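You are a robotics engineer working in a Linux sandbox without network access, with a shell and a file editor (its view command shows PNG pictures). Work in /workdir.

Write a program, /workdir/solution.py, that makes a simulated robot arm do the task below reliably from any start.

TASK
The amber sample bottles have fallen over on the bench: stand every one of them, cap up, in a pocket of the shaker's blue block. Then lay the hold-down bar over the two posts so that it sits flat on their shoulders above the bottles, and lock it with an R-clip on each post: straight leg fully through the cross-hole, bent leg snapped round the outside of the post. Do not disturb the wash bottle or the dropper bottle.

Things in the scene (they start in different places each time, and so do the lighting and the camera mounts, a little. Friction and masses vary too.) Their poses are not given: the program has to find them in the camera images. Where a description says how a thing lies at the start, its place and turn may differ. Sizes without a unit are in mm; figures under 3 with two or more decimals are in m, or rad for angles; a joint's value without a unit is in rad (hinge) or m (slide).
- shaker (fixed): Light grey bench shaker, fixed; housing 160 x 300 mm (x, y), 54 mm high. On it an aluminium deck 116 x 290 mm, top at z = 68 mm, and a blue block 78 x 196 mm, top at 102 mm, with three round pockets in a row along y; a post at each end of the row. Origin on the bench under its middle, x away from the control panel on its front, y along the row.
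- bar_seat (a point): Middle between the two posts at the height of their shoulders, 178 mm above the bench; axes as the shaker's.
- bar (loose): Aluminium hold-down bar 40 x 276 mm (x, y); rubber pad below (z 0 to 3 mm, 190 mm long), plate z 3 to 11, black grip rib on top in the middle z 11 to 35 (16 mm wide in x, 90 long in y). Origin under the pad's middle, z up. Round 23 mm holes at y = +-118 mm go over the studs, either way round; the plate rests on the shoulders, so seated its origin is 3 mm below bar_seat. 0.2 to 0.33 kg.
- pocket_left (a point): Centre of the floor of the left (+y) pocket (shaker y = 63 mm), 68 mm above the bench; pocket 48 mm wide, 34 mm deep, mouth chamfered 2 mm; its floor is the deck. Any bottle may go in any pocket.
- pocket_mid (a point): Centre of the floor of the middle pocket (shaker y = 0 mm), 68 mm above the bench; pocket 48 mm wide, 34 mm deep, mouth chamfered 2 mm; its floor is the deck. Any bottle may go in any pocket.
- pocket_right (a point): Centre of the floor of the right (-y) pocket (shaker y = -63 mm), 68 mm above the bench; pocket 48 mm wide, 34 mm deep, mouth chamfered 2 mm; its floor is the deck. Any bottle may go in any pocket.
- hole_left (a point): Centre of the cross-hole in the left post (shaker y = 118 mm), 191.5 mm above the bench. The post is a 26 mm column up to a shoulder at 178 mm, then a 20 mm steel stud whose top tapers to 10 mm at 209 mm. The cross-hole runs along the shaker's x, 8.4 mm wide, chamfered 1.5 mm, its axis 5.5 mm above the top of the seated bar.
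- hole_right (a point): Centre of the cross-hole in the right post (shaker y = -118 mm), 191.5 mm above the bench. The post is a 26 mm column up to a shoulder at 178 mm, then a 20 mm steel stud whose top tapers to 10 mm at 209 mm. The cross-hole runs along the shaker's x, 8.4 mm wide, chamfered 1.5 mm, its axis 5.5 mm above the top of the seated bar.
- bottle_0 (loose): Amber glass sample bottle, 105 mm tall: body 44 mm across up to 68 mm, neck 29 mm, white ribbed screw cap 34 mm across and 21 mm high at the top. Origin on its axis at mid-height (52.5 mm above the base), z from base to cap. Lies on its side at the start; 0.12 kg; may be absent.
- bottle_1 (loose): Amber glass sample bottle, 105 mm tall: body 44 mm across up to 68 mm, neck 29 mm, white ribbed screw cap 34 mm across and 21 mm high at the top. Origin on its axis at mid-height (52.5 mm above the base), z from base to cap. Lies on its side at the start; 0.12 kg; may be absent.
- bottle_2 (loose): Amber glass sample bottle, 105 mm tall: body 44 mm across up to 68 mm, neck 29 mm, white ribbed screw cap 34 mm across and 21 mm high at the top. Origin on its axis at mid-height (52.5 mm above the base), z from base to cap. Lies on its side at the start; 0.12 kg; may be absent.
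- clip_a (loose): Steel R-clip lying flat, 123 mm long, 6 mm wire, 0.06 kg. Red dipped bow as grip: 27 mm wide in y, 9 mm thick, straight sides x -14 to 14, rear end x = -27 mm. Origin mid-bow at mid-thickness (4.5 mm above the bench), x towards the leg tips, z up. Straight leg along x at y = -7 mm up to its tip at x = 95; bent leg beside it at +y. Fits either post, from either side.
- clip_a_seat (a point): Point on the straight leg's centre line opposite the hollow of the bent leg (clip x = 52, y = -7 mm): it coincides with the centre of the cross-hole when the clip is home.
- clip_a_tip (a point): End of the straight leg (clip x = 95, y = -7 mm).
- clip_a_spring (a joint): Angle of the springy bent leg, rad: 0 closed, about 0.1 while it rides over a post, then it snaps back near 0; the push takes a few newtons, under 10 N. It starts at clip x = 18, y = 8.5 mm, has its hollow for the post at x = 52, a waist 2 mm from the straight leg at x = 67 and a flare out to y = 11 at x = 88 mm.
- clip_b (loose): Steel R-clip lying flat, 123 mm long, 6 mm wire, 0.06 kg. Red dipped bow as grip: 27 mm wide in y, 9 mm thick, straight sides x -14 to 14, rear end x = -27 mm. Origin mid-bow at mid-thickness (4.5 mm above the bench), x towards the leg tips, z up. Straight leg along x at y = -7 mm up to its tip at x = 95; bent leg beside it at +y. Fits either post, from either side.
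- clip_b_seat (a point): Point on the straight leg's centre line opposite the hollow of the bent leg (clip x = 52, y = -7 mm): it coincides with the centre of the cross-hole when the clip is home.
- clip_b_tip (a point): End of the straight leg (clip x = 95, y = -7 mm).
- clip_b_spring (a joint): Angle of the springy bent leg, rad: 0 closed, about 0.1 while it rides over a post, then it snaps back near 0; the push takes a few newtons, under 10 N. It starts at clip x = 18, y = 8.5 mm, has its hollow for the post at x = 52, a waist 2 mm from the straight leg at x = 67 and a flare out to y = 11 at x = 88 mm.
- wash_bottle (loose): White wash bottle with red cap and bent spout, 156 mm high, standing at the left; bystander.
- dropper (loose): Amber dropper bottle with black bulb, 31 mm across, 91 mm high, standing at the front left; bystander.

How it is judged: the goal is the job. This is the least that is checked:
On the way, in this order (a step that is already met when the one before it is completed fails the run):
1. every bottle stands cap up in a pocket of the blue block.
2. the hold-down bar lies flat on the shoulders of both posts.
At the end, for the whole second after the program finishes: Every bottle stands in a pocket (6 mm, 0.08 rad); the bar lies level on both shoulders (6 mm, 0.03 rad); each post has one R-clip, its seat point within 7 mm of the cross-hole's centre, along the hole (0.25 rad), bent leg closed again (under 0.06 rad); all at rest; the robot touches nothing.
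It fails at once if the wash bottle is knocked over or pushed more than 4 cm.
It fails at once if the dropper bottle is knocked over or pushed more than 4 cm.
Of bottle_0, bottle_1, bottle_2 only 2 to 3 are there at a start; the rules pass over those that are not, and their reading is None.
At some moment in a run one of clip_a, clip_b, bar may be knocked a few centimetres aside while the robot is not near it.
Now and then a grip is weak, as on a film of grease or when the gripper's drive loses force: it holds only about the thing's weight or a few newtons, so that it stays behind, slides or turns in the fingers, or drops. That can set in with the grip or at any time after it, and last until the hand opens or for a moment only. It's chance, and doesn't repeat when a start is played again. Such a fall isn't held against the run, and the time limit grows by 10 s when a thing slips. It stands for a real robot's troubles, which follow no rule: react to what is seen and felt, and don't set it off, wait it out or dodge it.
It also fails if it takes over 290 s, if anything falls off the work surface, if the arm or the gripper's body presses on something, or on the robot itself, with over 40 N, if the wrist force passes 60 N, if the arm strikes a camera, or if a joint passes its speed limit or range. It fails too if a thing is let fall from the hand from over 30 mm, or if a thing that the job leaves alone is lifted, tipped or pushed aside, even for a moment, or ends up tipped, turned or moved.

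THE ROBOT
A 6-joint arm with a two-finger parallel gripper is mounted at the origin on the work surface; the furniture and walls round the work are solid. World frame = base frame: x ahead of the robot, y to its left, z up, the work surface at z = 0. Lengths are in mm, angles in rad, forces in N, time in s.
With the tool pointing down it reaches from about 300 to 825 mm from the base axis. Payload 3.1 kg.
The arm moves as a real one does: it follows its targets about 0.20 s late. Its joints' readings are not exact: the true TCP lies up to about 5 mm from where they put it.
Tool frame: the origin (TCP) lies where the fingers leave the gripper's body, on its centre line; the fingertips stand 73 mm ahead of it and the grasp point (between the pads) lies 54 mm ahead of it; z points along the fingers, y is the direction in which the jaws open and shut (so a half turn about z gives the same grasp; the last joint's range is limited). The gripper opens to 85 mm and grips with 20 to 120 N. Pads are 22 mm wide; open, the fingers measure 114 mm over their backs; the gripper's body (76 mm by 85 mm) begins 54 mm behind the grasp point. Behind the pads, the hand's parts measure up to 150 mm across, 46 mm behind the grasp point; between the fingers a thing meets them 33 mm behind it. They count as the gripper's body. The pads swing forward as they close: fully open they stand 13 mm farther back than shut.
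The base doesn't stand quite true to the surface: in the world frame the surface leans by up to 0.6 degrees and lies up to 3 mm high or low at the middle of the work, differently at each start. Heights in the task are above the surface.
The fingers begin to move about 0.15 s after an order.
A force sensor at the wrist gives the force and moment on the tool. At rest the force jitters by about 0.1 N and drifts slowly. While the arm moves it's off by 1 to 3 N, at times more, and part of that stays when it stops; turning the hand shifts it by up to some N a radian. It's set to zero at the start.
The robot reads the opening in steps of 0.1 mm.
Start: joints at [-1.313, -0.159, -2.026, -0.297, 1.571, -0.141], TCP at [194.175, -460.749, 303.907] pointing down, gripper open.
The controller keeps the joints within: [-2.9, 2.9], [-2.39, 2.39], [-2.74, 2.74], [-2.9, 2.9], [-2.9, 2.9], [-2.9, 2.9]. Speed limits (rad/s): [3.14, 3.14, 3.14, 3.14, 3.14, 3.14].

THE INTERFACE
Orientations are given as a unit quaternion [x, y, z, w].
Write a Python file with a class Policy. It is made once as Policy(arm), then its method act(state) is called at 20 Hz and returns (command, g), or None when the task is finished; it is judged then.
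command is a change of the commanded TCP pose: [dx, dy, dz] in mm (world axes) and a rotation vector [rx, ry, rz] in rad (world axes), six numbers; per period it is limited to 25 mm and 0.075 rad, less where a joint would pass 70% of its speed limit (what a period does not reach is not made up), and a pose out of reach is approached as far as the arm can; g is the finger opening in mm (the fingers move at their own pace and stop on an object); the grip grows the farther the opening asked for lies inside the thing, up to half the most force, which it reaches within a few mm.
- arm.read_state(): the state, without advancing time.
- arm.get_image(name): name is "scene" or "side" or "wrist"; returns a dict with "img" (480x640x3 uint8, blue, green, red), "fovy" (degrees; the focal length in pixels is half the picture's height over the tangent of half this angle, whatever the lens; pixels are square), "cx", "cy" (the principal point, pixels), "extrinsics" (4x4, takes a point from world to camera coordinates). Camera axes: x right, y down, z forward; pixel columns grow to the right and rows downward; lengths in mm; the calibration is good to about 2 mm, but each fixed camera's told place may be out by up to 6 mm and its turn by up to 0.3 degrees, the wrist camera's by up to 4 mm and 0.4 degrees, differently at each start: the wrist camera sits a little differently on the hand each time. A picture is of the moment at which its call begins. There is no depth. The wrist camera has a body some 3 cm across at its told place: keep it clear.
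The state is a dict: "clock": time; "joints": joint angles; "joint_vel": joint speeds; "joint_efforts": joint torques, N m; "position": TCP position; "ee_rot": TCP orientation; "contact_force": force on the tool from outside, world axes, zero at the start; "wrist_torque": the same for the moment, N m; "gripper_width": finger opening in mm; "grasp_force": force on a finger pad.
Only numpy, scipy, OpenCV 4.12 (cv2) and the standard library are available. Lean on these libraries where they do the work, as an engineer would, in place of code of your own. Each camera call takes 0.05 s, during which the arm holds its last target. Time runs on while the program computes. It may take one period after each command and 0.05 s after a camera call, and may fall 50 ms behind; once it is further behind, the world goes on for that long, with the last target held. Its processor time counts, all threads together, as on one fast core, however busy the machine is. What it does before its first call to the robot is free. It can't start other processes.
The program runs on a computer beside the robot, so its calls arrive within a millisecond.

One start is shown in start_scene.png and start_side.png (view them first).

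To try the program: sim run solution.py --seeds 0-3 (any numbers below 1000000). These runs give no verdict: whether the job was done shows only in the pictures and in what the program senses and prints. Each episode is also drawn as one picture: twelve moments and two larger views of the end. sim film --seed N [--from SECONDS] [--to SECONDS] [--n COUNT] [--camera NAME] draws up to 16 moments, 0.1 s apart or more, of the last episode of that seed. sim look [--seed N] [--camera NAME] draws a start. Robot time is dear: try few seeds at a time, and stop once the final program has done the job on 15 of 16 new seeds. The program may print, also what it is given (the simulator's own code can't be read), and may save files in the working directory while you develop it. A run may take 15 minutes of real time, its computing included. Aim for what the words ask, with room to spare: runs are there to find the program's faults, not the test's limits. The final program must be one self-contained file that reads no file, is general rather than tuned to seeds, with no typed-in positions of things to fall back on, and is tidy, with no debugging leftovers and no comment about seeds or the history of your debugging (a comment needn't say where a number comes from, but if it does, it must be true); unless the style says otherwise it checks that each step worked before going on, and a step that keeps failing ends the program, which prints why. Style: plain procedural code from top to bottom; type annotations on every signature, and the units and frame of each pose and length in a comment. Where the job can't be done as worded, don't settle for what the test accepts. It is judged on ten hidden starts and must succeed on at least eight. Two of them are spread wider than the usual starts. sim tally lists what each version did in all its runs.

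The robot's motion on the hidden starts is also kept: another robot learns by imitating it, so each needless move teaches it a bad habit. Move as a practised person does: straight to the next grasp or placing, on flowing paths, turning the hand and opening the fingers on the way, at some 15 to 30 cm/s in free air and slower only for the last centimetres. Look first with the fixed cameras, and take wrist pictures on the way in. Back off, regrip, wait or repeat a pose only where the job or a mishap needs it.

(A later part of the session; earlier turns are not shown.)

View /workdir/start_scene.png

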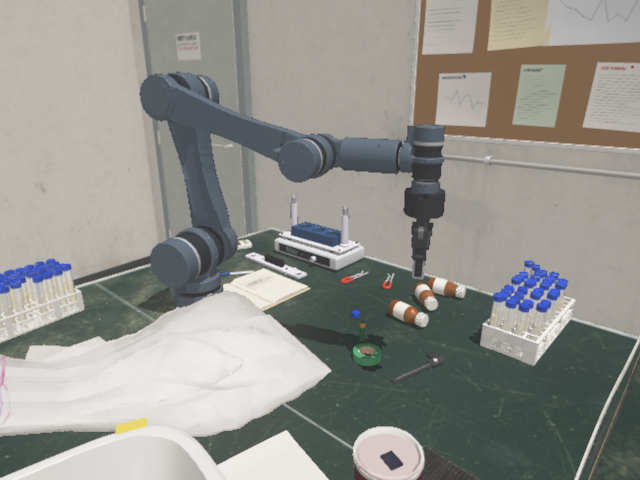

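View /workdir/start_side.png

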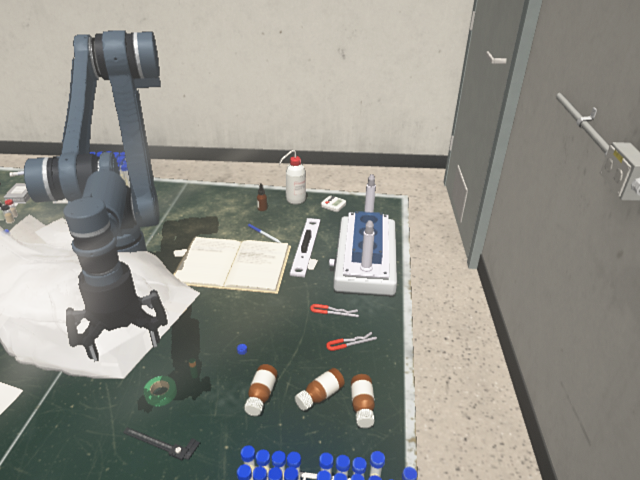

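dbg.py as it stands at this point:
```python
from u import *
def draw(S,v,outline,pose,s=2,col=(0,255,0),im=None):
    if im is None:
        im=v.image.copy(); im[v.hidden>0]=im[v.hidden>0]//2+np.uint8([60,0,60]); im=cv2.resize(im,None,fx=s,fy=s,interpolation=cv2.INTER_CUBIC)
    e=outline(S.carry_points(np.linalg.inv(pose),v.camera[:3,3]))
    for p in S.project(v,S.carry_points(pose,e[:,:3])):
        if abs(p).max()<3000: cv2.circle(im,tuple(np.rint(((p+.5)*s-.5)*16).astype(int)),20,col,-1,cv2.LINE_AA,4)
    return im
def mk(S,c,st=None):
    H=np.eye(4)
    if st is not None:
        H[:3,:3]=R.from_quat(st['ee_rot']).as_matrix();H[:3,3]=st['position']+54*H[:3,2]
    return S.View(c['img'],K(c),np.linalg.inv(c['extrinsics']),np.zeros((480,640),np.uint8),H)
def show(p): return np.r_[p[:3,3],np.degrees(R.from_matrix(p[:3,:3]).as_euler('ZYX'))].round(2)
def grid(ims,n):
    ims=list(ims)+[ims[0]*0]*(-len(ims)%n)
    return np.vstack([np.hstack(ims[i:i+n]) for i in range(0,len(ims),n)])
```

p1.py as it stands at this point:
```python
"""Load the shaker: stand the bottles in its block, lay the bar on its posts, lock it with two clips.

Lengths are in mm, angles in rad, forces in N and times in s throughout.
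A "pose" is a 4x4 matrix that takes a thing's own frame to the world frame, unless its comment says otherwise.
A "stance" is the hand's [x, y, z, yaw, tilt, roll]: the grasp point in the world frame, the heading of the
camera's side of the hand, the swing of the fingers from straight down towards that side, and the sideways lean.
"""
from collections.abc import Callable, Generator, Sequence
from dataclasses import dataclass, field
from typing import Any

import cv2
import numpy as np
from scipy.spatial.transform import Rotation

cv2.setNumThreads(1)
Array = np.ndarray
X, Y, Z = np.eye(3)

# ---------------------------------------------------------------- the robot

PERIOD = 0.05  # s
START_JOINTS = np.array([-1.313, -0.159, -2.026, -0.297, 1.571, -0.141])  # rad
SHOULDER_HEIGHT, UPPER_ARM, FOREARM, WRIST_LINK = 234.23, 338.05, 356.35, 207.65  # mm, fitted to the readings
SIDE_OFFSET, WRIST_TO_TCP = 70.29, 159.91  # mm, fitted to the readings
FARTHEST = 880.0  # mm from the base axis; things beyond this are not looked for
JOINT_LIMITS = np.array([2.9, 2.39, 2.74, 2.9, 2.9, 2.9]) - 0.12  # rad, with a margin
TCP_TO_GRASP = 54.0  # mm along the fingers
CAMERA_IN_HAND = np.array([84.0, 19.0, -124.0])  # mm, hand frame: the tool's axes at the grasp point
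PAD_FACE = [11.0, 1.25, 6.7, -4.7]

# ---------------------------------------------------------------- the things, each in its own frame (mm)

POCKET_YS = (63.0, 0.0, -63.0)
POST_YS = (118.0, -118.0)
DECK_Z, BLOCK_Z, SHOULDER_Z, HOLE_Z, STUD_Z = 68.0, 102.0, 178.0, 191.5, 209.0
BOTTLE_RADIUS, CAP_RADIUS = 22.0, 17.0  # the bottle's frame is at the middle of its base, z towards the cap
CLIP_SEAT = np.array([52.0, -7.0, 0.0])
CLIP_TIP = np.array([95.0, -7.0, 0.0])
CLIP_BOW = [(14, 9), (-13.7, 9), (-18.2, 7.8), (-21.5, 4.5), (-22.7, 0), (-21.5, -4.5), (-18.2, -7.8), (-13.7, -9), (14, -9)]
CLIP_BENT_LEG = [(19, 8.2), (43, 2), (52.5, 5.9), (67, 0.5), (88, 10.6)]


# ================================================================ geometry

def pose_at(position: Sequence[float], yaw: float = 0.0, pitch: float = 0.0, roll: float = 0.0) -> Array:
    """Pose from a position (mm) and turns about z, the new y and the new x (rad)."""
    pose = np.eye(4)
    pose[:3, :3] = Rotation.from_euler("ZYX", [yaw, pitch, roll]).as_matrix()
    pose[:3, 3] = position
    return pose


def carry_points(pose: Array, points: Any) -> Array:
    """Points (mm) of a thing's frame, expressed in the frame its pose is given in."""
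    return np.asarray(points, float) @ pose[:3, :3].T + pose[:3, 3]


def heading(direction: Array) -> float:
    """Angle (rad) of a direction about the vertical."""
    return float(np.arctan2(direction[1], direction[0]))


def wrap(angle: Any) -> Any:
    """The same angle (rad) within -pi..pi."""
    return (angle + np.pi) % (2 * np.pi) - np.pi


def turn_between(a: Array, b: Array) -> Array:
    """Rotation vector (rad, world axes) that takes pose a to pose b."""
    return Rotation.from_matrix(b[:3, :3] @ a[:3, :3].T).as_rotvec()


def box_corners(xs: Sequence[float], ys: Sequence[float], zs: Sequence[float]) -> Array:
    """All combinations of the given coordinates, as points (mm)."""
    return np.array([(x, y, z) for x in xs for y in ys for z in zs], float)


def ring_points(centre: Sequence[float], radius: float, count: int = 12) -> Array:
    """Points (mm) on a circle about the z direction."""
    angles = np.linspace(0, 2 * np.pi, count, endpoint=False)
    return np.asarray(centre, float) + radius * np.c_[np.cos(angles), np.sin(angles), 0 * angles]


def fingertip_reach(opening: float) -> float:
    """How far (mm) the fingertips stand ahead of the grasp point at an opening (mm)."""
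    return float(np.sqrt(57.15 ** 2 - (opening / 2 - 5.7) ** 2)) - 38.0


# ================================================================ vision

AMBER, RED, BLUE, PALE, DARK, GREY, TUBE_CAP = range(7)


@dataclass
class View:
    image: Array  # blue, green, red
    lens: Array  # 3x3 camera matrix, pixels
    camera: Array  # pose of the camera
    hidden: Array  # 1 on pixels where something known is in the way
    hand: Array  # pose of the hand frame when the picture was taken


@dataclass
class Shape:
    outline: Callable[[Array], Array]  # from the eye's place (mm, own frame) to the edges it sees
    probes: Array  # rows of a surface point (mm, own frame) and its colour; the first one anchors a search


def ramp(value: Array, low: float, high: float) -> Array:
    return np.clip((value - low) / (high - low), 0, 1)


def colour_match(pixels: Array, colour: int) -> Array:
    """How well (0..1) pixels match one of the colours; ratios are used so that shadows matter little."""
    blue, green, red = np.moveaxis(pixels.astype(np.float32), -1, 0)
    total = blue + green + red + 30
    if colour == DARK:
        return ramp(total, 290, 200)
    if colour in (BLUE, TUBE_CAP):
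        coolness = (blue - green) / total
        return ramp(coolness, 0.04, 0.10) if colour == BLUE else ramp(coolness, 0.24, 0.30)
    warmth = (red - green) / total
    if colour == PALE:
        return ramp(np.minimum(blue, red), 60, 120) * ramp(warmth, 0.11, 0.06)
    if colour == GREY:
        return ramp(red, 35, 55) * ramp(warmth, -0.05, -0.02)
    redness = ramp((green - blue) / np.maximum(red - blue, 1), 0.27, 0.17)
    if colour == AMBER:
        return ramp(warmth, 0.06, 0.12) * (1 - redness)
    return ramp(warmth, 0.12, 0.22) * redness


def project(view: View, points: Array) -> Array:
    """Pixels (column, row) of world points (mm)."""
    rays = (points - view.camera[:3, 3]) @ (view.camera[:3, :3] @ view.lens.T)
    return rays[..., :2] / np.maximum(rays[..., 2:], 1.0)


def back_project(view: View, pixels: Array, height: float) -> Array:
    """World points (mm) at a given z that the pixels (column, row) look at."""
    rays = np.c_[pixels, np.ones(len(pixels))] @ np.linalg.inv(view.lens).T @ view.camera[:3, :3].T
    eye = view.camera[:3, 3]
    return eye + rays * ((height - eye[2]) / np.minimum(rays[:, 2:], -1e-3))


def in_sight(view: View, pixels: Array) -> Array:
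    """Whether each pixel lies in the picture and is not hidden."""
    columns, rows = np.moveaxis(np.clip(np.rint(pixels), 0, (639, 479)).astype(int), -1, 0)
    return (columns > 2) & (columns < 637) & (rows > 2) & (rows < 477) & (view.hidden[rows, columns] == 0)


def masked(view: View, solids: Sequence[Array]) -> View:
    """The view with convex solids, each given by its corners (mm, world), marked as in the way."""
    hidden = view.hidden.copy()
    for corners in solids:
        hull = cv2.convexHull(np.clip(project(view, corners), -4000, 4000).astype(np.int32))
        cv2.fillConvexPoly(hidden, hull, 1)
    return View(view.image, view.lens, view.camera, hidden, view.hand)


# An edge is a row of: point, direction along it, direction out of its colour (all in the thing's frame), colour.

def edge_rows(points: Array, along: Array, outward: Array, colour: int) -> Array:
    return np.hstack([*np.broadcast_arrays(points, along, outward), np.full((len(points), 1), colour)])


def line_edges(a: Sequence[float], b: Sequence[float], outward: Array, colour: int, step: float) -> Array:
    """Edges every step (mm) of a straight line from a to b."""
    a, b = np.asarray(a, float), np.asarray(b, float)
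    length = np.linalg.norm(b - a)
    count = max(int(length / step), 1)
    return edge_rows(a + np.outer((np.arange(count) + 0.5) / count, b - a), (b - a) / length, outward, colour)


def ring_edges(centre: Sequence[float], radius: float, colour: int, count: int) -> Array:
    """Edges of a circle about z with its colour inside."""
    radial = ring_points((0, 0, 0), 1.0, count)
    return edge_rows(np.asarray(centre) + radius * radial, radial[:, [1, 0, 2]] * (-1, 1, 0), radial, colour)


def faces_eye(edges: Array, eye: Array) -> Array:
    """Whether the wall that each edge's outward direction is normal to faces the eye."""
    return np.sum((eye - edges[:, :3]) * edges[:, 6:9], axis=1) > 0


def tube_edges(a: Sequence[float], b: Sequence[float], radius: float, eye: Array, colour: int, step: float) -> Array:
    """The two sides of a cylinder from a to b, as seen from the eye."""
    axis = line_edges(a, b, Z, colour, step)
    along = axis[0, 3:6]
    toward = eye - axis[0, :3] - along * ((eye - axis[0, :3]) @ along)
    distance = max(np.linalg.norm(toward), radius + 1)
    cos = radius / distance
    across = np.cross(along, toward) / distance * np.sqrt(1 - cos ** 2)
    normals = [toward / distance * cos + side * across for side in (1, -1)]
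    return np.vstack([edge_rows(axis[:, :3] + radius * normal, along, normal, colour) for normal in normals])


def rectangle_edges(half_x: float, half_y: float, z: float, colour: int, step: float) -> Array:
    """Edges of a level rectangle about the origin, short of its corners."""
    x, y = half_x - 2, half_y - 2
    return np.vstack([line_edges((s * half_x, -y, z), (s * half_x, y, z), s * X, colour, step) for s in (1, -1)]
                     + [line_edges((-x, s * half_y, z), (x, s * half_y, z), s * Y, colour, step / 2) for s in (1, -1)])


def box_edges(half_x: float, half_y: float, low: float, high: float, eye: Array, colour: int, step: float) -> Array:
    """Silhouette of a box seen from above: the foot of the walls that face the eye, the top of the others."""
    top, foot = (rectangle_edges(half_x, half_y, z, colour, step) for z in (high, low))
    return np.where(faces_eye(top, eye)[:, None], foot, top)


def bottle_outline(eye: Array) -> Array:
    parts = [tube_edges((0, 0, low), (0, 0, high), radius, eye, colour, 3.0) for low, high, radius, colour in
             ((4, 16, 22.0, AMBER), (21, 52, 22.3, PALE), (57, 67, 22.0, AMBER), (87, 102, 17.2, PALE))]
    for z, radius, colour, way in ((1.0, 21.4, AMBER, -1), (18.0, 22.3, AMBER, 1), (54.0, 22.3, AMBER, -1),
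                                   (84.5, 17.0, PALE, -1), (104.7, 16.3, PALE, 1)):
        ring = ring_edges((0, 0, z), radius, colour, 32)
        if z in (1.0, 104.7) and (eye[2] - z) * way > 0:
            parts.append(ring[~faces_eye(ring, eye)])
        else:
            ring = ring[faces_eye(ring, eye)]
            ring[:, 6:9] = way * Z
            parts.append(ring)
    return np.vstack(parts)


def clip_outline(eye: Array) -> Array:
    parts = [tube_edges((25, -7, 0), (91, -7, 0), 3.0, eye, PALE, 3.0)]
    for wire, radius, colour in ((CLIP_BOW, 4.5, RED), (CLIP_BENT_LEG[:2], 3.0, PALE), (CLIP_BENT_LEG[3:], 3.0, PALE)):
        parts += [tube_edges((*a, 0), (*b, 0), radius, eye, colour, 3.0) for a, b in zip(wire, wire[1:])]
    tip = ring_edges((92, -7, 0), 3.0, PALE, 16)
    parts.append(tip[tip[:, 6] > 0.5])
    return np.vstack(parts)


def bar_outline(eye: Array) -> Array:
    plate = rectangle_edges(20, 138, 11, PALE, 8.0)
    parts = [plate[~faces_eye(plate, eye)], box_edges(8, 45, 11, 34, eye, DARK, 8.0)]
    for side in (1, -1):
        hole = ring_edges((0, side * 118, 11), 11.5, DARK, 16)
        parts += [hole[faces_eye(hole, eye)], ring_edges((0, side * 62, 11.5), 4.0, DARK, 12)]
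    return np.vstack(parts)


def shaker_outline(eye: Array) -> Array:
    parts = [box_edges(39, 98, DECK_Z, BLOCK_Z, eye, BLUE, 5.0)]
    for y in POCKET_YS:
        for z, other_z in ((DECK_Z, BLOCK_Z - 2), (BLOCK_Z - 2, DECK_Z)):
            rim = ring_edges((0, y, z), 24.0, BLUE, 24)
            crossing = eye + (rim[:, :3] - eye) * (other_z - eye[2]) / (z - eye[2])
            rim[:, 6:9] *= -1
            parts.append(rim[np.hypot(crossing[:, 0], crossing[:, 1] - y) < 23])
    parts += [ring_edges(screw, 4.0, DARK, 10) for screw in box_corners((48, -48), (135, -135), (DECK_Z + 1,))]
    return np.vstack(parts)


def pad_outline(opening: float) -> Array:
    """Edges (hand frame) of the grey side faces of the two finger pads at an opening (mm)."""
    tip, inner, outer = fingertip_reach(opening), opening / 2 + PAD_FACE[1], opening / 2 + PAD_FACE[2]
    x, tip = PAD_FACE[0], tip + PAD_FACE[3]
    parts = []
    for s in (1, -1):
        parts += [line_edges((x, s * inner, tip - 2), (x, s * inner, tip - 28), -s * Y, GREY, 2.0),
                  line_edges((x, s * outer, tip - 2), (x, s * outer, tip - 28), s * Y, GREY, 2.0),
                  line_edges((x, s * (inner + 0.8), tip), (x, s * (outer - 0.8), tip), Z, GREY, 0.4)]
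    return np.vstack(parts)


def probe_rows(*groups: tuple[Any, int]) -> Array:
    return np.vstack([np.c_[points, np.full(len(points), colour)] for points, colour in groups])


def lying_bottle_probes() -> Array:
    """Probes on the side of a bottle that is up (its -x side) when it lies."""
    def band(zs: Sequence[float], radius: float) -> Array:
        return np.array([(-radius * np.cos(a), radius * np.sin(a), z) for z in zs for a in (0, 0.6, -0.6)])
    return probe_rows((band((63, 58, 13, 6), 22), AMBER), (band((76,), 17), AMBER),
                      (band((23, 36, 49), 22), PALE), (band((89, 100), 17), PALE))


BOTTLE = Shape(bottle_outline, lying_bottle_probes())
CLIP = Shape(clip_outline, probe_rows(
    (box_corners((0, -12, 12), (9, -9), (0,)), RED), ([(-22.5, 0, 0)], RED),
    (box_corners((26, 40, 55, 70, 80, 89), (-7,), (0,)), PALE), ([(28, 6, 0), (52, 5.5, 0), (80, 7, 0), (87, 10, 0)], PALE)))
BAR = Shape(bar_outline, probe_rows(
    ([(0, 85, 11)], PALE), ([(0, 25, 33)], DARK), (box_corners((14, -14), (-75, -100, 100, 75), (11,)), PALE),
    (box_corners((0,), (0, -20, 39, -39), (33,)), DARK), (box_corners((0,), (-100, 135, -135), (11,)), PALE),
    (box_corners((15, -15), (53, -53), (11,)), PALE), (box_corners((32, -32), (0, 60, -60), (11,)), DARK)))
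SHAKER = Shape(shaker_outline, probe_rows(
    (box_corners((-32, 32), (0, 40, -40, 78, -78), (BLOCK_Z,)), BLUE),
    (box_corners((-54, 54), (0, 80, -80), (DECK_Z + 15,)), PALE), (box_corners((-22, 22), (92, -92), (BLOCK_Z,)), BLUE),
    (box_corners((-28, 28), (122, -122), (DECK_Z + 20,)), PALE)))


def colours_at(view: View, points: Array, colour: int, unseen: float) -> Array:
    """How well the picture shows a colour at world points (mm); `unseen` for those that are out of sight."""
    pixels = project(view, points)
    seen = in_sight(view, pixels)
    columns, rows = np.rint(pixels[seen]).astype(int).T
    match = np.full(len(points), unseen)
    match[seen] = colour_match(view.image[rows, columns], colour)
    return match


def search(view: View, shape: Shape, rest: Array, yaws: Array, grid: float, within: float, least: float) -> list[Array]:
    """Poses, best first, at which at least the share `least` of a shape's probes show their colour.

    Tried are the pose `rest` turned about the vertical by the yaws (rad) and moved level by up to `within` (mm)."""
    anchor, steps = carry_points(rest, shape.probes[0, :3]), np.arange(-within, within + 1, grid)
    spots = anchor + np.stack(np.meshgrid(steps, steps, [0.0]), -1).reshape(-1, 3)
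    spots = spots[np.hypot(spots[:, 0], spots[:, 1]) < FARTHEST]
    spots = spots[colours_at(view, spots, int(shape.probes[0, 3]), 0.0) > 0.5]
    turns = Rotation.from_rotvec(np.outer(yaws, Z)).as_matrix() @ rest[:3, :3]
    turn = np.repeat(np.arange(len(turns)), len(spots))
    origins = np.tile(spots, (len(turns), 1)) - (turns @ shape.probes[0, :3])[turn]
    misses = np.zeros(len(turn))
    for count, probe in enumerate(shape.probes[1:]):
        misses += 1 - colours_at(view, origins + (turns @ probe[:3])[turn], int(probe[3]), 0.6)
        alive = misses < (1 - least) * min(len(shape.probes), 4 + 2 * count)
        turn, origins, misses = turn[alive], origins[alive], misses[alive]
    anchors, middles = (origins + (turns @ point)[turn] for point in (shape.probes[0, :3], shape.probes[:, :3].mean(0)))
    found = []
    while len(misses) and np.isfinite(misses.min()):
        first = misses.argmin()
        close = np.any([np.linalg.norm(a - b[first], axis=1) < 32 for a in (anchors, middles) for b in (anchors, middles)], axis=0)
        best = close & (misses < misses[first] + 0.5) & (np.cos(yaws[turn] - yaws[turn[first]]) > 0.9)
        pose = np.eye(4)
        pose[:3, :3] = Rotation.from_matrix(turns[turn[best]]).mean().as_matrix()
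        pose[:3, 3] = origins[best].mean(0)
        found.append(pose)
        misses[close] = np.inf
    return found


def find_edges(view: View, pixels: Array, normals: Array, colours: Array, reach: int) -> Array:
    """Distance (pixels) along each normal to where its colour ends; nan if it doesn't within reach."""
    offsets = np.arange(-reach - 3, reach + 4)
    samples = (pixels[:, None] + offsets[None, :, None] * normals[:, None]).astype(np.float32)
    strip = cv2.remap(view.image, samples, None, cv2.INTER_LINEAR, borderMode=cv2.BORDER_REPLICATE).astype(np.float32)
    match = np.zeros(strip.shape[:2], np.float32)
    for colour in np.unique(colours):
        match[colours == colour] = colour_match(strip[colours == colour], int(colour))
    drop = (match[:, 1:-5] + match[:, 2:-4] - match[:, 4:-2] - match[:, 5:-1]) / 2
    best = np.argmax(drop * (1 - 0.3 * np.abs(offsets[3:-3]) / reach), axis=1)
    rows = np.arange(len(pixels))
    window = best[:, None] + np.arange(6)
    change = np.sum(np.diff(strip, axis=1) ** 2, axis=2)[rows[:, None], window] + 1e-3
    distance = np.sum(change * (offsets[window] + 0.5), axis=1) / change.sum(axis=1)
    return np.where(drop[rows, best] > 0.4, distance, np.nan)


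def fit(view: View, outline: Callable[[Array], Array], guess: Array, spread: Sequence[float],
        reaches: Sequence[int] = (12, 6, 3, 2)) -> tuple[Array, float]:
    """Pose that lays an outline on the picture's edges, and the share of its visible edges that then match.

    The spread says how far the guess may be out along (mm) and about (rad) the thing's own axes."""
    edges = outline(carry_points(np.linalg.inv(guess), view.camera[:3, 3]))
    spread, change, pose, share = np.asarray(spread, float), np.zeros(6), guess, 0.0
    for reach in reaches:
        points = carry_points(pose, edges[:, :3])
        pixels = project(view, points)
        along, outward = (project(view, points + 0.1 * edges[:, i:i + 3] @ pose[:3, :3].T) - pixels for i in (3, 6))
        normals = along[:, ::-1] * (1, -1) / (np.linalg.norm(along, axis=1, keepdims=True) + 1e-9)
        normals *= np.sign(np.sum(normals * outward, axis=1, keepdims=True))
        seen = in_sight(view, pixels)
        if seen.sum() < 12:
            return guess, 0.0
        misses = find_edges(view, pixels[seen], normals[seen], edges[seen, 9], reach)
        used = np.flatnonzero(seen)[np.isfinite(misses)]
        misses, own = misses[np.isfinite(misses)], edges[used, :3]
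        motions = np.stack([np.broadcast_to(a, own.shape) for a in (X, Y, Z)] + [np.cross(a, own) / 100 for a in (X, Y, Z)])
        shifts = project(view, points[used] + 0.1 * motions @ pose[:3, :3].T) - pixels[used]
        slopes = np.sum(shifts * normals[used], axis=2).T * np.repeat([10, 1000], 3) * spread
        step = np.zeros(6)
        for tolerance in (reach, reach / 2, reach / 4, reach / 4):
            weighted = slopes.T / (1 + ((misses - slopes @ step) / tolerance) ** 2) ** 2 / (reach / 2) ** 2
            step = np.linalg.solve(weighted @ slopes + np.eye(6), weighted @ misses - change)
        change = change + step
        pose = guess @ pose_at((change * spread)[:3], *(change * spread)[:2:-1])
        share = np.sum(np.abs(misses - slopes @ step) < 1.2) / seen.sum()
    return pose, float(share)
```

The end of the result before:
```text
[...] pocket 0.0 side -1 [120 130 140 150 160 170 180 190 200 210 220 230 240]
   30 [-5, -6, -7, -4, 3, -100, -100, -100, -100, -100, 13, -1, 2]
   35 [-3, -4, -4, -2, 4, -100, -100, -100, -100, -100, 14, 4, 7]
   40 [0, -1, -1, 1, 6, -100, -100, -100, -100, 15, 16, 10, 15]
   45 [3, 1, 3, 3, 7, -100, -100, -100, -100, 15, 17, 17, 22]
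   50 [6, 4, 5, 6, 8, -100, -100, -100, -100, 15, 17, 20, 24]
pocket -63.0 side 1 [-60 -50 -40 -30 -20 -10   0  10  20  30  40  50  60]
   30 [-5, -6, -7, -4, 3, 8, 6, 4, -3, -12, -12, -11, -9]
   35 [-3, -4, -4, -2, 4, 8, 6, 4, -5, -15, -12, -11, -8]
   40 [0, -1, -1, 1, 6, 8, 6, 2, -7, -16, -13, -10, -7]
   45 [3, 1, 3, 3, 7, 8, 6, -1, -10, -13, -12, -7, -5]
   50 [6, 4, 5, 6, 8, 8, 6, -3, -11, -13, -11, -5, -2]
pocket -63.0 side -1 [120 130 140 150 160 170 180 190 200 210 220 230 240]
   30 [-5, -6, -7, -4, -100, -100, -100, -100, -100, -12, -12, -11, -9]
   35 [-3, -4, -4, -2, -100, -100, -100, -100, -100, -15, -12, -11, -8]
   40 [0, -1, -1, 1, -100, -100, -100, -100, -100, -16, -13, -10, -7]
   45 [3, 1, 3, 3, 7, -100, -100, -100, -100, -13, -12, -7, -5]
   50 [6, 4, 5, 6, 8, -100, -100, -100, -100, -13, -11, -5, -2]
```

```bash
cd /workdir; python3 - <<'E'
s=open('p1.py').read()
s=s.replace("""    anchors, middles = (origins + (turns @ point)[turn] for point in (shape.probes[0, :3], shape.probes[:, :3].mean(0)))
""","""    anchors = origins + (turns @ shape.probes[0, :3])[turn]
""")
s=s.replace("""        close = np.any([np.linalg.norm(a - b[first], axis=1) < 32 for a in (anchors, middles) for b in (anchors, middles)], axis=0)
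""","""        close = cdist(anchors, origins[first] + shape.probes[:, :3] @ turns[turn[first]].T).min(axis=1) < 22
""")
s=s.replace("while len(misses) and np.isfinite(misses.min()):","while len(misses) and np.isfinite(misses.min()) and len(found) < 8:")
s=s.replace("from scipy.spatial.transform","from scipy.spatial.distance import cdist\nfrom scipy.spatial.transform")
s=s.replace("START_JOINTS = np.array([-1.313, -0.159, -2.026, -0.297, 1.571, -0.141])  # rad","START_STANCE = np.array([194.175, -460.749, 249.907, -1.172, 0.0, 0.0])  # what the controller holds at the start")
s=s.replace("PAD_FACE = [11.0, 1.25, 6.7, -4.7]\n","")
a=s.index('def pad_outline'); b=s.index('def probe_rows')
s=s[:a]+'''def pad_outline(opening: float) -> Array:
    """Edges (hand frame) of the grey side faces of the two finger pads at an opening (mm)."""
    end, inner, outer = fingertip_reach(opening) - 4.8, opening / 2 + 1.25, opening / 2 + 6.7
    parts = []
    for s in (1, -1):
        parts += [line_edges((11, s * inner, end - 2), (11, s * inner, end - 28), -s * Y, GREY, 2.0),
                  line_edges((11, s * outer, end - 2), (11, s * outer, end - 28), s * Y, GREY, 2.0),
                  line_edges((11, s * (inner + 0.8), end), (11, s * (outer - 0.8), end), Z, GREY, 0.4)]
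    return np.vstack(parts)


'''+s[b:]
open('p1.py','w').write(s)
E
cat > p3.py <<'E'

# ================================================================ motion

Step = Generator[tuple[Array, float], None, Any]  # yields one command and finger opening (mm) per period


class Mishap(Exception):
    """A step didn't work; it may be tried again."""


class GiveUp(Exception):
    """The job can't go on."""


@dataclass
class Robot:
    arm: Any
    state: dict[str, Any] = field(default_factory=dict)
    stance: Array = field(default_factory=START_STANCE.copy)  # as last commanded
    goal: Array = field(default_factory=START_STANCE.copy)  # stance in which the strokes under way end
    strokes: list[tuple[Array, float, float]] = field(default_factory=list)  # change of stance, duration, end time
    time: float = 0.0  # s on the strokes' clock
    opening: float = 85.0  # mm, as ordered
    told_mount: Array | None = None  # pose of the wrist camera in the hand frame, as told
    mount: Array | None = None  # the same as measured


def hand_now(robot: Robot) -> Array:
    """Pose of the hand frame by the joints' readings."""
    hand = np.eye(4)
    hand[:3, :3] = Rotation.from_quat(robot.state["ee_rot"]).as_matrix()
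    hand[:3, 3] = robot.state["position"] + TCP_TO_GRASP * hand[:3, 2]
    return hand


def shifted(stance: Array, offset: Array) -> Array:
    """The stance moved by an offset (mm, world axes)."""
    return stance + np.r_[offset, 0, 0, 0]


def raised(stance: Array, height: float) -> Array:
    """The stance with its grasp point at a height (mm, world)."""
    return np.r_[stance[:2], height, stance[3:]]


def tick(robot: Robot) -> Step:
    """One period of the strokes under way; their clock slows down where the controller would cut a command short."""
    before = hand_pose(robot.stance)
    joints, lapse = solve_arm(before)[0], PERIOD
    for _ in range(3):
        time, stance = robot.time + lapse, robot.goal.copy()
        for change, duration, end in robot.strokes:
            left = min(max(end - time, 0.0) / duration, 1.0)
            stance -= change * left ** 2 * (3 - 2 * left)
        after = hand_pose(stance)
        shift = after[:3, 3] - before[:3, 3] - TCP_TO_GRASP * (after[:3, 2] - before[:3, 2])
        turn = turn_between(before, after)
        load = np.nanmax([np.linalg.norm(shift) / 23, np.linalg.norm(turn) / 0.072, *np.abs(solve_arm(after)[0] - joints) / 0.098])
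        if load <= 1:
            break
        lapse /= 1.03 * load
    robot.time, robot.stance = time, stance
    robot.strokes = [stroke for stroke in robot.strokes if stroke[2] > time]
    yield np.r_[shift, turn], robot.opening


def start_stroke(robot: Robot, target: Array, speed: float) -> None:
    """Adds a smooth stroke from the present goal to a target stance, at a peak speed (mm/s), to those under way."""
    change = target - robot.goal
    length, angle = np.linalg.norm(change[:3]), np.linalg.norm(change[3:])
    duration = max(1.5 * length / speed, 1.5 * angle / 1.45, np.sqrt(6 * length / 1500), np.sqrt(angle), 0.15)
    robot.strokes.append((change, duration, robot.time + duration))
    robot.goal = target.copy()


def time_left(robot: Robot) -> float:
    return max((end - robot.time for _, _, end in robot.strokes), default=0.0)


def glide(robot: Robot, target: Array, speed: float = FAST, lead: float = 0.0) -> Step:
    """Moves to a stance, and returns `lead` (s) before the end so that the next move can flow out of this one."""
    start_stroke(robot, target, speed)
    while time_left(robot) > lead + 1e-6:
        yield from tick(robot)


def catch_up(robot: Robot, within: float) -> Step:
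    """Goes on until the lagging arm is within a distance (mm) of its goal."""
    for _ in range(int(time_left(robot) / PERIOD) + 14):
        if np.linalg.norm(hand_now(robot)[:3, 3] - robot.goal[:3]) < within:
            return
        yield from tick(robot)


def feel_way(robot: Robot, target: Array, speed: float, limit: float, rest: Array, give: float = 0.0) -> Step:
    """Moves straight to a stance; stops and returns True if something resists with more than `limit` (N).

    `rest` is the wrist force without contact (N, world axes). The hand yields sideways by `give` (mm/s per N)."""
    way = target[:3] - robot.goal[:3]
    way /= np.linalg.norm(way)
    start_stroke(robot, target, speed)
    for _ in range(int(time_left(robot) / PERIOD) + 12):
        force, behind = robot.state["contact_force"] - rest, (robot.goal[:3] - hand_now(robot)[:3, 3]) @ way
        sideways = force - way * (force @ way)
        size = np.linalg.norm(sideways)
        if -force @ way > limit or size > 25:
            robot.strokes = []
            robot.goal = shifted(robot.stance, way * ((hand_now(robot)[:3, 3] - robot.stance[:3]) @ way))
            yield from tick(robot)
            return True
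        if behind < 0.5:
            break
        if size > 2:
            robot.goal[:3] += sideways * (size - 2) / size * give * PERIOD
        yield from tick(robot)
    return False


def close_on(robot: Robot, size: float) -> Step:
    """Grips a thing of a size (mm); returns whether the fingers hold it firmly."""
    robot.opening = size - 8
    widths = []
    while len(widths) < 6 or (np.ptp(widths[-3:]) > 0.25 and len(widths) < 30):
        yield from tick(robot)
        widths.append(robot.state["gripper_width"])
    return abs(widths[-1] - size) < 2.5


def open_to(robot: Robot, opening: float) -> Step:
    """Opens the fingers to a width (mm) and waits until they are nearly there."""
    robot.opening = opening
    for _ in range(20):
        if robot.state["gripper_width"] > opening - 3:
            return
        yield from tick(robot)


# ================================================================ looking

@dataclass
class Bench:
    shaker: Array
    rack: Array  # rods round the racked test tubes
    bottles: list[Array]  # poses of those still to be fetched
    bar: Array | None = None
    clips: list[Array] = field(default_factory=list)  # poses of those still to be fetched
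    filled: list[float] = field(default_factory=list)  # y (mm, shaker frame) of the pockets that hold a bottle
    shaker_known: bool = False  # whether the wrist camera has measured the shaker
    bar_seated: bool = False


def take_view(robot: Robot, name: str) -> View:
    """A picture. The wrist camera's gets the measured mount and has the fingers masked; the others lose their haze."""
    opening = robot.state["gripper_width"]
    shot = robot.arm.get_image(name)
    focal = 240 / np.tan(np.radians(shot["fovy"]) / 2)
    lens = np.array([[focal, 0, shot["cx"]], [0, focal, shot["cy"]], [0, 0, 1]])
    view = View(shot["img"], lens, np.linalg.inv(shot["extrinsics"]), np.zeros((480, 640), np.uint8), hand_now(robot))
    if name != "wrist":
        view.image = cv2.subtract(view.image, (float(np.percentile(view.image[::4, ::4].min(axis=2), 1)),) * 3)
    elif robot.mount is not None:
        view.hand = view.camera @ np.linalg.inv(robot.told_mount)
        view.camera = view.hand @ robot.mount
        y, tip = opening / 2, fingertip_reach(opening)
        solids = [box_corners((-12, 12), (s * (y - 1), s * (y + 14)), (tip - 2, tip - 40)) for s in (1, -1)]
        solids += [box_corners((-20, 20), (s * y, s * (y + 35)), (tip - 40, tip - 70)) for s in (1, -1)]
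        view = masked(view, [carry_points(view.hand, solid) for solid in solids])
    return view


def measure_mount(robot: Robot) -> None:
    """Finds how the wrist camera really sits on the hand from where it sees the finger pads."""
    view = take_view(robot, "wrist")
    pads = pad_outline(robot.state["gripper_width"])
    fits = [fit(view, lambda eye: pads, view.hand @ pose_at((x, y, 0)), (3, 3, 3, 0.004, 0.004, 0.004), (10, 6, 3, 2))
            for x in (-2.5, 2.5) for y in (-1.5, 1.5)]
    seen, share = max(fits, key=lambda pair: pair[1])
    robot.told_mount = np.linalg.inv(view.hand) @ view.camera
    robot.mount = np.linalg.inv(seen) @ view.camera if share > 0.6 else robot.told_mount


def survey(view: View, shape: Shape, rest: Array, yaws: Array, grid: float, least: float) -> list[tuple[Array, float]]:
    """Poses and edge shares of the things of a shape that a fixed camera sees resting like `rest` anywhere in reach."""
    level = np.abs(rest[2, :3])
    spread = np.r_[15 * (1 - level) + 0.01, 0.1 * level + 1e-4]
    found = search(view, shape, pose_at((FARTHEST - 350, 0, 0)) @ rest, yaws, grid, (350, 650), least)
    return [fit(view, shape.outline, pose, spread, (6, 4, 3, 2) if shape is SHAKER else (3, 2)) for pose in found]


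def survey_shaker(view: View) -> Array:
    found = survey(view, SHAKER, np.eye(4), np.radians(np.arange(-60, 61, 4)), 7, 0.72)
    pose, share = max(found, key=lambda pair: pair[1], default=(None, 0.0))
    if share < 0.35:
        raise GiveUp("the shaker is not to be seen")
    return pose


def survey_rack(view: View) -> Array:
    """Upright rods (world) at the blue caps of racked test tubes; a single loose cap doesn't count."""
    caps = np.zeros((480, 640), np.uint8)
    caps[::2, ::2] = colour_match(view.image[::2, ::2], TUBE_CAP) > 0.5
    _, labels, stats, _ = cv2.connectedComponentsWithStats(cv2.dilate(caps, np.ones((11, 11), np.uint8)))
    rows, columns = np.nonzero(caps & (stats[labels, cv2.CC_STAT_AREA] > 1500))
    spots = np.unique(np.round(back_project(view, np.c_[columns, rows], TUBE_HEIGHT)[:, :2] / 20) * 20, axis=0)
    return np.array([(x, y, 0, x, y, TUBE_HEIGHT - 10, 15) for x, y in spots if np.hypot(x, y) < FARTHEST]).reshape(-1, 7)


def without_shaker(view: View, bench: Bench) -> View:
    return masked(view, [carry_points(bench.shaker, box_corners((-70, 70), (-140, 140), (20, DECK_Z))),
                         carry_points(bench.shaker, box_corners((-30, 30), (-100, 100), (DECK_Z, 175)))])


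def survey_bottles(view: View, bench: Bench) -> list[Array]:
    found = survey(without_shaker(view, bench), BOTTLE, LYING, np.radians(np.arange(0, 360, 10)), 6, 0.85)
    return [pose for pose, share in found if share > 0.45]


def survey_bar(view: View, bench: Bench) -> Array | None:
    found = survey(without_shaker(view, bench), BAR, np.eye(4), np.radians(np.arange(-90, 90, 3)), 6, 0.8)
    pose, share = max(found, key=lambda pair: pair[1], default=(None, 0.0))
    return pose if share > 0.45 else None


def survey_clips(view: View, bench: Bench) -> list[Array]:
    found = survey(without_shaker(view, bench), CLIP, pose_at((0, 0, 4.5)), np.radians(np.arange(0, 360, 4)), 3, 0.8)
    return [pose for pose, _ in found]


def pocket_pose(bench: Bench, y: float) -> Array:
    """Pose of a bottle standing in the pocket at y (mm, shaker frame)."""
    return bench.shaker @ pose_at((0, y, DECK_Z))


def seat_pose(bench: Bench) -> Array:
    """Pose of the seated bar."""
    return bench.shaker @ pose_at((0, 0, SHOULDER_Z - 3))


def bottle_solids(pose: Array) -> list[Array]:
    return [carry_points(pose, np.vstack([ring_points((0, 0, z), radius) for z in heights]))
            for radius, heights in ((24, (0, 72)), (19, (72, 106)))]


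def bar_solids(pose: Array) -> list[Array]:
    return [carry_points(pose, box_corners((-x, x), (-y, y), zs)) for x, y, zs in ((22, 140, (2, 12)), (10, 47, (11, 36)))]


def measure_shaker(view: View, bench: Bench, carried: Sequence[Array]) -> None:
    """Improves the shaker's pose from a wrist picture, in which the solids of a carried thing are in the way."""
    solids = [*carried, *(bar_solids(seat_pose(bench)) if bench.bar_seated else [])]
    solids += [solid for y in bench.filled for solid in bottle_solids(pocket_pose(bench, y))]
    solids += [carry_points(bench.shaker, np.vstack([ring_points((0, y, z), 14) for z in (BLOCK_Z, STUD_Z)])) for y in POST_YS]
    if bench.shaker_known:
        pose, share = fit(masked(view, solids), shaker_outline, bench.shaker, (1.5, 1.5, 0.7, 0.002, 0.002, 0.003), (8, 4, 2))
    else:
        pose, share = fit(masked(view, carried), shaker_outline, bench.shaker, (10, 15, 5, 0.004, 0.004, 0.04), (40, 24, 12, 6, 3, 2))
    if share > 0.5:
        bench.shaker, bench.shaker_known = pose, True


def obstacles(bench: Bench, bottles: Sequence[Array]) -> Array:
    """Rods (world) of the shaker with what stands in it, of the rack and of the given bottles."""
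    standing = [pocket_pose(bench, y) for y in bench.filled]
    return np.vstack([rods_of(bench.shaker, SHAKER_RODS), bench.rack, *(rods_of(pose, BOTTLE_RODS) for pose in [*bottles, *standing])])


# ================================================================ picking up

def travel(robot: Robot, target: Array, lead: float) -> Step:
    """Takes the empty hand over the posts to a stance and starts down to it; returns `lead` (s) before it is there."""
    height = max(TRAVEL_Z, target[2])
    if robot.goal[2] < height - 5:
        yield from glide(robot, raised(robot.goal, height), lead=0.35)
    start_stroke(robot, raised(target, height), FAST)
    yield from glide(robot, robot.goal, lead=max(0.45 * time_left(robot), 0.5))
    yield from glide(robot, target, lead=lead)


def pick_up(robot: Robot, shape: Shape, pose: Array, held: Array, size: float, standoff: float) -> Step:
    """Grips the thing near a pose so that it sits at `held` (hand frame); returns its measured pose in the hand frame.

    `size` is its width between the pads, `standoff` how far above the grasp the fingers are clear of it (mm)."""
    level = np.abs(pose[2, :3])
    spread = np.r_[6 * np.ones(3), 0.08 * level + 0.006]
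    grasp = stance_of(pose @ np.linalg.inv(held))
    robot.opening = size + 18
    yield from travel(robot, shifted(grasp, Z * standoff), 0.3)
    view = take_view(robot, "wrist")
    found = search(view, shape, pose, np.radians(np.arange(-42, 43, 3)), 4, (70, 70), 0.72)
    found.sort(key=lambda other: np.linalg.norm(other[:3, 3] - pose[:3, 3]))
    pose, share = next((pair for pair in (fit(view, shape.outline, other, spread) for other in found) if pair[1] > 0.45), (pose, 0))
    if not share:
        raise Mishap("it is not where it was seen")
    yield from glide(robot, shifted(stance_of(pose @ np.linalg.inv(held)), Z * standoff), lead=0.15)
    closer, share = fit(take_view(robot, "wrist"), shape.outline, pose, spread / 3, (8, 4, 2))
    pose = closer if share > 0.45 else pose
    grasp = stance_of(pose @ np.linalg.inv(held))
    yield from glide(robot, shifted(grasp, Z * 12), 150, lead=0.25)
    if (yield from feel_way(robot, grasp, 45, 12, robot.state["contact_force"])):
        yield from glide(robot, shifted(robot.goal, Z * 1.5))
    if not (yield from close_on(robot, size)):
        raise Mishap("the fingers didn't get hold of it")
    return np.linalg.inv(hand_now(robot)) @ pose


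def measure_held(view: View, shape: Shape, held: Array, spread: Sequence[float]) -> tuple[Array, float]:
    """Pose in the hand frame of a thing thought to be at `held`, and the share of its edges that match."""
    pose, share = fit(view, shape.outline, view.hand @ held, spread, (10, 5, 3, 2))
    return np.linalg.inv(view.hand) @ pose, share


# ================================================================ the bottles

def bottle_held(side: int, slant: float) -> Array:
    """Pose (hand frame) of a bottle gripped by its cap; the fingers lean by `slant` (rad) from square to it
    towards its base, and the camera is on the cap's side (side 1) or on the base's (side -1)."""
    return pose_at((0, 0, 7), 0 if side > 0 else np.pi, np.pi / 2 + slant, np.pi) @ pose_at((0, 0, 0), np.pi) @ pose_at((1.0, 0, -95))


def upright_over(held: Array, yaw: float, base: Array) -> Array:
    """Stance, near a yaw (rad), that stands a bottle at `held` (hand frame) upright on the pose `base`."""
    axis = held[:3, 2]
    hand = hand_pose(np.array([0, 0, 0, yaw, np.arctan2(axis[0], -axis[2]), 0]))
    hand[:3, :3] = Rotation.from_rotvec(np.cross(hand[:3, :3] @ axis, base[:3, 2])).as_matrix() @ hand[:3, :3]
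    hand[:3, 3] = base[:3, 3] - hand[:3, :3] @ held[:3, 3]
    return stance_of(hand)


def plan_bottle(robot: Robot, bench: Bench, pocket: float) -> tuple[int, Array, float]:
    """Which bottle to fetch, its pose in the hand frame and the hand's yaw (rad) at the pocket: roomy, with least turning."""
    plans = []
    at_shaker = obstacles(bench, [])
    for side, slants, yaws in ((1, (40, 35, 30), range(-20, 41, 10)), (-1, (45, 50), (130, 140, 150, 160, 170, 220, 235))):
        for slant in np.radians(slants):
            held = bottle_held(side, slant)
            places = [upright_over(held, heading(bench.shaker[:3, 0]) + np.radians(yaw), pocket_pose(bench, pocket)) for yaw in yaws]
            rooms = [clearance(hand_pose(place), 42, at_shaker) for place in places]
            for index, pose in enumerate(bench.bottles):
                hand = pose @ np.linalg.inv(held)
                grasp = stance_of(hand)
                room = clearance(hand, 52, obstacles(bench, bench.bottles[:index] + bench.bottles[index + 1:]))
                for place, place_room in zip(places, rooms):
                    turning = abs(grasp[3] - robot.goal[3]) + abs(place[3] - grasp[3])
                    cost = turning + 0.5 * max(10 - room, 0) + 0.5 * max(8 - place_room, 0) - 0.01 * min(room, 25)
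                    plans.append((cost, min(room, place_room), index, held, place[3]))
    _, room, index, held, yaw = min(plans, key=lambda plan: plan[0])
    if room < -15:
        raise GiveUp("there is no room for the hand at any bottle")
    return index, held, yaw


def stand_bottle(robot: Robot, bench: Bench, pocket: float) -> Step:
    """Fetches one bottle and stands it in the pocket at y = `pocket` (mm, shaker frame)."""
    index, held, yaw = plan_bottle(robot, bench, pocket)
    held = yield from pick_up(robot, BOTTLE, bench.bottles.pop(index), held, 2 * CAP_RADIUS, 50)
    spread = (2, 2, 2, 0.03, 0.03, 1e-4)
    yield from glide(robot, shifted(robot.goal, Z * 70), 200, lead=0.3)

    def in_front() -> Array:
        return upright_over(held, yaw, pocket_pose(bench, pocket) @ pose_at((-95, -25, 60)))

    def over_pocket(height: float) -> Array:
        return upright_over(held, yaw, pocket_pose(bench, pocket) @ pose_at((0, 0, height)))

    yield from glide(robot, in_front(), lead=0.3)
    view = take_view(robot, "wrist")
    held, share = measure_held(view, BOTTLE, held, spread)
    measure_shaker(view, bench, bottle_solids(view.hand @ held))
    yield from glide(robot, over_pocket(54), 200, lead=0.0)
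    view = take_view(robot, "wrist")
    held, share = measure_held(view, BOTTLE, held, spread)
    measure_shaker(view, bench, bottle_solids(view.hand @ held))
    yield from glide(robot, over_pocket(42), 80, lead=0.1)
    rest = robot.state["contact_force"]
    if (yield from feel_way(robot, over_pocket(4), 60, 10, rest, 0.3)):
        raise Mishap("the bottle caught on the pocket")
    yield from feel_way(robot, over_pocket(-2), 12, 3, rest)
    yield from open_to(robot, 43)
    bench.filled.append(pocket)
    yield from glide(robot, shifted(robot.goal, Z * 15 - 45 * hand_pose(robot.goal)[:3, 2]), 200, lead=0.25)


# ================================================================ the bar

def lay_bar(robot: Robot, bench: Bench) -> Step:
    """Fetches the bar by its rib and lays it over the studs on the posts' shoulders."""
    held = pose_at((0, 0, 33), -np.pi / 2, 0, np.pi)
    pose = min((bench.bar @ pose_at((0, 0, 0), turn) for turn in (0, np.pi)),
               key=lambda way: abs(stance_of(way @ np.linalg.inv(held))[3] - robot.goal[3]))
    held = yield from pick_up(robot, BAR, pose, held, 16, 45)
    turn = 0 if pose[:3, 1] @ bench.shaker[:3, 1] > 0 else np.pi
    spread = (0.5, 2, 1, 0.01, 0.003, 0.005)

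    def over_seat(height: float) -> Array:
        return stance_of(seat_pose(bench) @ pose_at((0, 0, height), turn) @ np.linalg.inv(held))

    yield from glide(robot, raised(robot.goal, over_seat(50)[2]), lead=0.5)
    yield from glide(robot, over_seat(50), lead=0.2)
    view = take_view(robot, "wrist")
    held, share = measure_held(view, BAR, held, spread)
    measure_shaker(view, bench, bar_solids(view.hand @ held))
    yield from glide(robot, over_seat(38), 100)
    view = take_view(robot, "wrist")
    measure_shaker(view, bench, bar_solids(view.hand @ held))
    rest = robot.state["contact_force"]
    if (yield from feel_way(robot, over_seat(4), 45, 12, rest, 0.3)):
        raise Mishap("the bar caught on a stud")
    yield from feel_way(robot, over_seat(-3), 12, 6, rest, 0.3)
    yield from open_to(robot, 32)
    bench.bar_seated = True


# ================================================================ the clips

def lock_post(robot: Robot, bench: Bench, post: float) -> Step:
    """Fetches a clip and pushes it through the cross-hole of the post at y = `post` (mm, shaker frame)."""
    held = pose_at((-1, 0, fingertip_reach(27) - 3.0), 0, 0, np.pi)
    held = yield from pick_up(robot, CLIP, bench.clips.pop(0), held, 27, 35)
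    spread = (2, 1, 0.3, 0.003, 0.003, 0.02)
    held, share = measure_held(take_view(robot, "wrist"), CLIP, held, spread)

    def tip_at(x: float, z: float = 0.0) -> Array:
        return stance_of(bench.shaker @ pose_at(np.array([x, post, HOLE_Z + z]) - CLIP_TIP) @ np.linalg.inv(held))

    yield from glide(robot, raised(robot.goal, tip_at(-28, 40)[2]), lead=0.45)
    yield from glide(robot, tip_at(-28, 40), lead=0.45)
    yield from glide(robot, tip_at(-26), 150, lead=0.1)
    view = take_view(robot, "wrist")
    held, share = measure_held(view, CLIP, held, spread)
    measure_shaker(view, bench, [])
    yield from glide(robot, tip_at(-18), 60)
    rest = robot.state["contact_force"]
    if (yield from feel_way(robot, tip_at(0), 25, 8, rest, 0.3)):
        raise Mishap("the clip's tip missed the hole")
    if (yield from feel_way(robot, tip_at(CLIP_TIP[0] - CLIP_SEAT[0]), 50, 22, rest, 0.3)):
        raise Mishap("the clip jammed")
    take_view(robot, "wrist")
    yield from open_to(robot, 42)
    yield from glide(robot, raised(robot.goal, TRAVEL_Z), lead=0.1)
    take_view(robot, "wrist")


# ================================================================ the job

def do_job(robot: Robot) -> Step:
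    measure_mount(robot)
    view = take_view(robot, "side")
    bench = Bench(survey_shaker(view), survey_rack(view), [])
    bench.bottles, bench.bar, bench.clips = survey_bottles(view, bench), survey_bar(view, bench), survey_clips(view, bench)
    for pocket in POCKET_YS[-len(bench.bottles):]:
        yield from stand_bottle(robot, bench, pocket)
    yield from lay_bar(robot, bench)
    for post in POST_YS:
        yield from lock_post(robot, bench, post)
    yield from catch_up(robot, 1)


class Policy:
    def __init__(self, arm: Any) -> None:
        self.robot = Robot(arm)
        self.job = do_job(self.robot)

    def act(self, state: dict[str, Any]) -> tuple[Array, float] | None:
        self.robot.state = state
        try:
            return next(self.job, None)
        except (GiveUp, Mishap) as reason:
            print(f"Stopped: {reason}.")
            return None
E
python3 - <<'E'
s=open('p1.py').read()
s=s.replace("""grid: float, within: float, least: float) -> list[Array]:""","""grid: float,
           within: tuple[float, float], least: float) -> list[Array]:""")
s=s.replace("""    anchor, steps = carry_points(rest, shape.probes[0, :3]), np.arange(-within, within + 1, grid)
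    spots = anchor + np.stack(np.meshgrid(steps, steps, [0.0]), -1).reshape(-1, 3)""","""    steps = [np.arange(-most, most + 1, grid) for most in (*within, 0)]
    spots = carry_points(rest, shape.probes[0, :3]) + np.stack(np.meshgrid(*steps), -1).reshape(-1, 3)""")
s=s.replace("CAMERA_IN_HAND =","FAST = 300.0  # mm/s, peak speed in free air\nTRAVEL_Z = 250.0  # mm, height of the grasp point at which the fingers clear the posts\nCAMERA_IN_HAND =")
s=s.replace("CLIP_SEAT =","TUBE_HEIGHT = 120.0  # of the test tubes in the rack beside the work\nCLIP_SEAT =")
s=s.replace("BOTTLE = Shape","LYING = pose_at((0, 0, BOTTLE_RADIUS), 0, np.pi / 2)  # pose of a bottle on its side\nBOTTLE = Shape")
open('p1.py','w').write(s)
E
cat p1.py p2.py p3.py > solution.py; python3 - <<'E'
from dbg import *
import solution as S
for side in (1,-1):
  h=S.bottle_held(side,np.radians(35));print(h, S.stance_of(S.LYING@np.linalg.inv(h)))
print(S.stance_of(np.linalg.inv(S.pose_at((0,0,33),-np.pi/2,0,np.pi))))
E
```

```text
[[  0.574  -0.     -0.819  78.393]
 [ -0.      1.     -0.      0.   ]
 [  0.819   0.      0.574 -46.671]
 [  0.      0.      0.      1.   ]] [90.985 -0.    28.734 -3.142 -0.611  0.   ]
[[ -0.574  -0.      0.819 -78.393]
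 [  0.     -1.      0.     -0.   ]
 [  0.819   0.      0.574 -46.671]
 [  0.      0.      0.      1.   ]] [90.985 -0.    28.734  0.     0.611  0.   ]
[ 0.    -0.    33.    -1.571 -0.     0.   ]
```

```bash
cd /workdir; python3 - <<'E'
s=open('solution.py').read()
a=s.index('    return pose_at((0, 0, 7), 0 if side'); b=s.index('\n',a)
s=s[:a]+'''    on_cap = np.array([95.0, 0, BOTTLE_RADIUS + 1, 0 if side > 0 else np.pi, -side * slant, 0])
    return np.linalg.inv(hand_pose(on_cap) @ pose_at((0, 0, -7))) @ LYING'''+s[b:]
s=s.replace("held = pose_at((0, 0, 33), -np.pi / 2, 0, np.pi)","held = np.linalg.inv(hand_pose(np.array([0, 0, 33, np.pi / 2, 0, 0])))")
open('solution.py','w').write(s)
E
cat > tail.py <<'E'

# ---- dev instrumentation
import pickle as _pk, sys as _sys, hashlib as _h, traceback as _tb, time as _t
_L={'views':[],'fits':[],'st':[]}
_fit,_tv,_P=fit,take_view,Policy
def _who():
    f=_sys._getframe(2);n=[]
    while f and len(n)<3:
        if f.f_code.co_name[0]!='<': n.append(f.f_code.co_name)
        f=f.f_back
    return '/'.join(n)
def _sh(p): 
    return np.r_[p[:3,3],np.degrees(Rotation.from_matrix(p[:3,:3]).as_euler('ZYX'))].round(1).tolist()
def take_view(robot,name):
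    v=_tv(robot,name); _L['views'].append((robot.state['clock'],name,_who(),v.image,v.lens,v.camera,v.hand,robot.state['gripper_width']))
    if name=='side' and 'id' not in _L: _L['id']=_h.md5(v.camera.tobytes()).hexdigest()[:5]; print('ID',_L['id'])
    return v
def fit(view,outline,guess,spread,reaches=(12,6,3,2)):
    p,q=_fit(view,outline,guess,spread,reaches)
    _L['fits'].append((len(_L['views'])-1,outline.__name__,_who(),guess,p,q,np.packbits(view.hidden),np.array(spread),reaches))
    return p,q
class Policy(_P):
    def act(self,state):
        try: r=super().act(state)
        except Exception: _tb.print_exc(file=_sys.stdout); r=None
        g=self.job;n=[]
        while g is not None and getattr(g,'gi_frame',None): n.append(f'{g.gi_code.co_name}:{g.gi_frame.f_lineno}'); g=g.gi_yieldfrom
        _L['st'].append((state,self.robot.stance.copy(),self.robot.opening,n[1:-1]))
        if r is None or (state['clock']>280 and 'd' not in _L): _L['d']=1; _pk.dump(_L,open(f"d/r{_L['id']}.pkl",'wb'))
        return r
E
cat > go.sh <<'E'
cat solution.py $2 tail.py > dev.py; sim run dev.py --seeds $1
E
cat > rep.py <<'E'
from dbg import *
import solution as S, sys, warnings
warnings.simplefilter('ignore')
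L=pickle.load(open(f'd/r{sys.argv[1]}.pkl','rb'))
def V(i):
    t,n,w,img,lens,cam,hand,wd=L['views'][i]; return S.View(img,lens,cam,np.zeros((480,640),np.uint8),hand)
if __name__=='__main__':
  mode=sys.argv[2]; t0,t1=(float(a) for a in sys.argv[3:5]) if len(sys.argv)>3 else (0,999)
  if 'f' in mode:
    for i,o,w,g,p,q,*_ in L['fits']:
        t=L['views'][i][0]
        if t0<=t<=t1 and 'survey' not in w and 'mount' not in w:
            h=np.linalg.inv(L['views'][i][6])
            print(f'{t:.2f} v{i} {o[:6]} {w[:30]} q={q:.2f}',show(h@p if 'held' in w else p).round(1),'d',show(np.linalg.inv(g)@p).round(1))
  if 's' in mode:
    for s,st,op,n in L['st']:
        if t0<=s['clock']<=t1:
            Rm=R.from_quat(s['ee_rot']).as_matrix();p=s['position']+54*Rm[:,2]
            print(f"{s['clock']:.2f}",p.round(1),(st[:3]-p).round(1),'F',s['contact_force'].round(1),f"w{s['gripper_width']:.1f} g{s['grasp_force']:.0f}",' '.join(n[-2:]))
  if 'i' in mode:
    ims=[]
    for i,vw in enumerate(L['views']):
        if t0<=vw[0]<=t1:
            v=V(i);fs=[f for f in L['fits'] if f[0]==i and hasattr(S,f[1])]
            if fs: v.hidden=np.unpackbits(fs[-1][6]).reshape(480,640)
            im=v.image.copy(); cv2.drawContours(im,cv2.findContours(v.hidden,cv2.RETR_LIST,cv2.CHAIN_APPROX_SIMPLE)[0],-1,(160,0,160))
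            for f in fs: draw(S,v,getattr(S,f[1]),f[4],1,(0,255,0) if f[5]>.45 else (0,255,255),im)
            cv2.putText(im,f'{i} {vw[0]:.1f} {vw[2][:25]}',(5,470),0,.6,(0,255,255),2);ims.append(im)
    cv2.imwrite('a.png',grid(ims,3 if len(ims)<10 else 4))
E
bash go.sh 0
```

```text
seed 0: ran (45.56 s, 0.16 s of it while the program computed)
  peaks (forces smoothed over 0.04 s; joint_speed as a share of its limit): {'wrist_N': 14.58, 'joint_speed': 0.61}
  printed:
    ID 09742
    Stopped: the clip's tip missed the hole.
seed 0 drawn, picture: /workdir/pics/film_16_0.png
1 run
```

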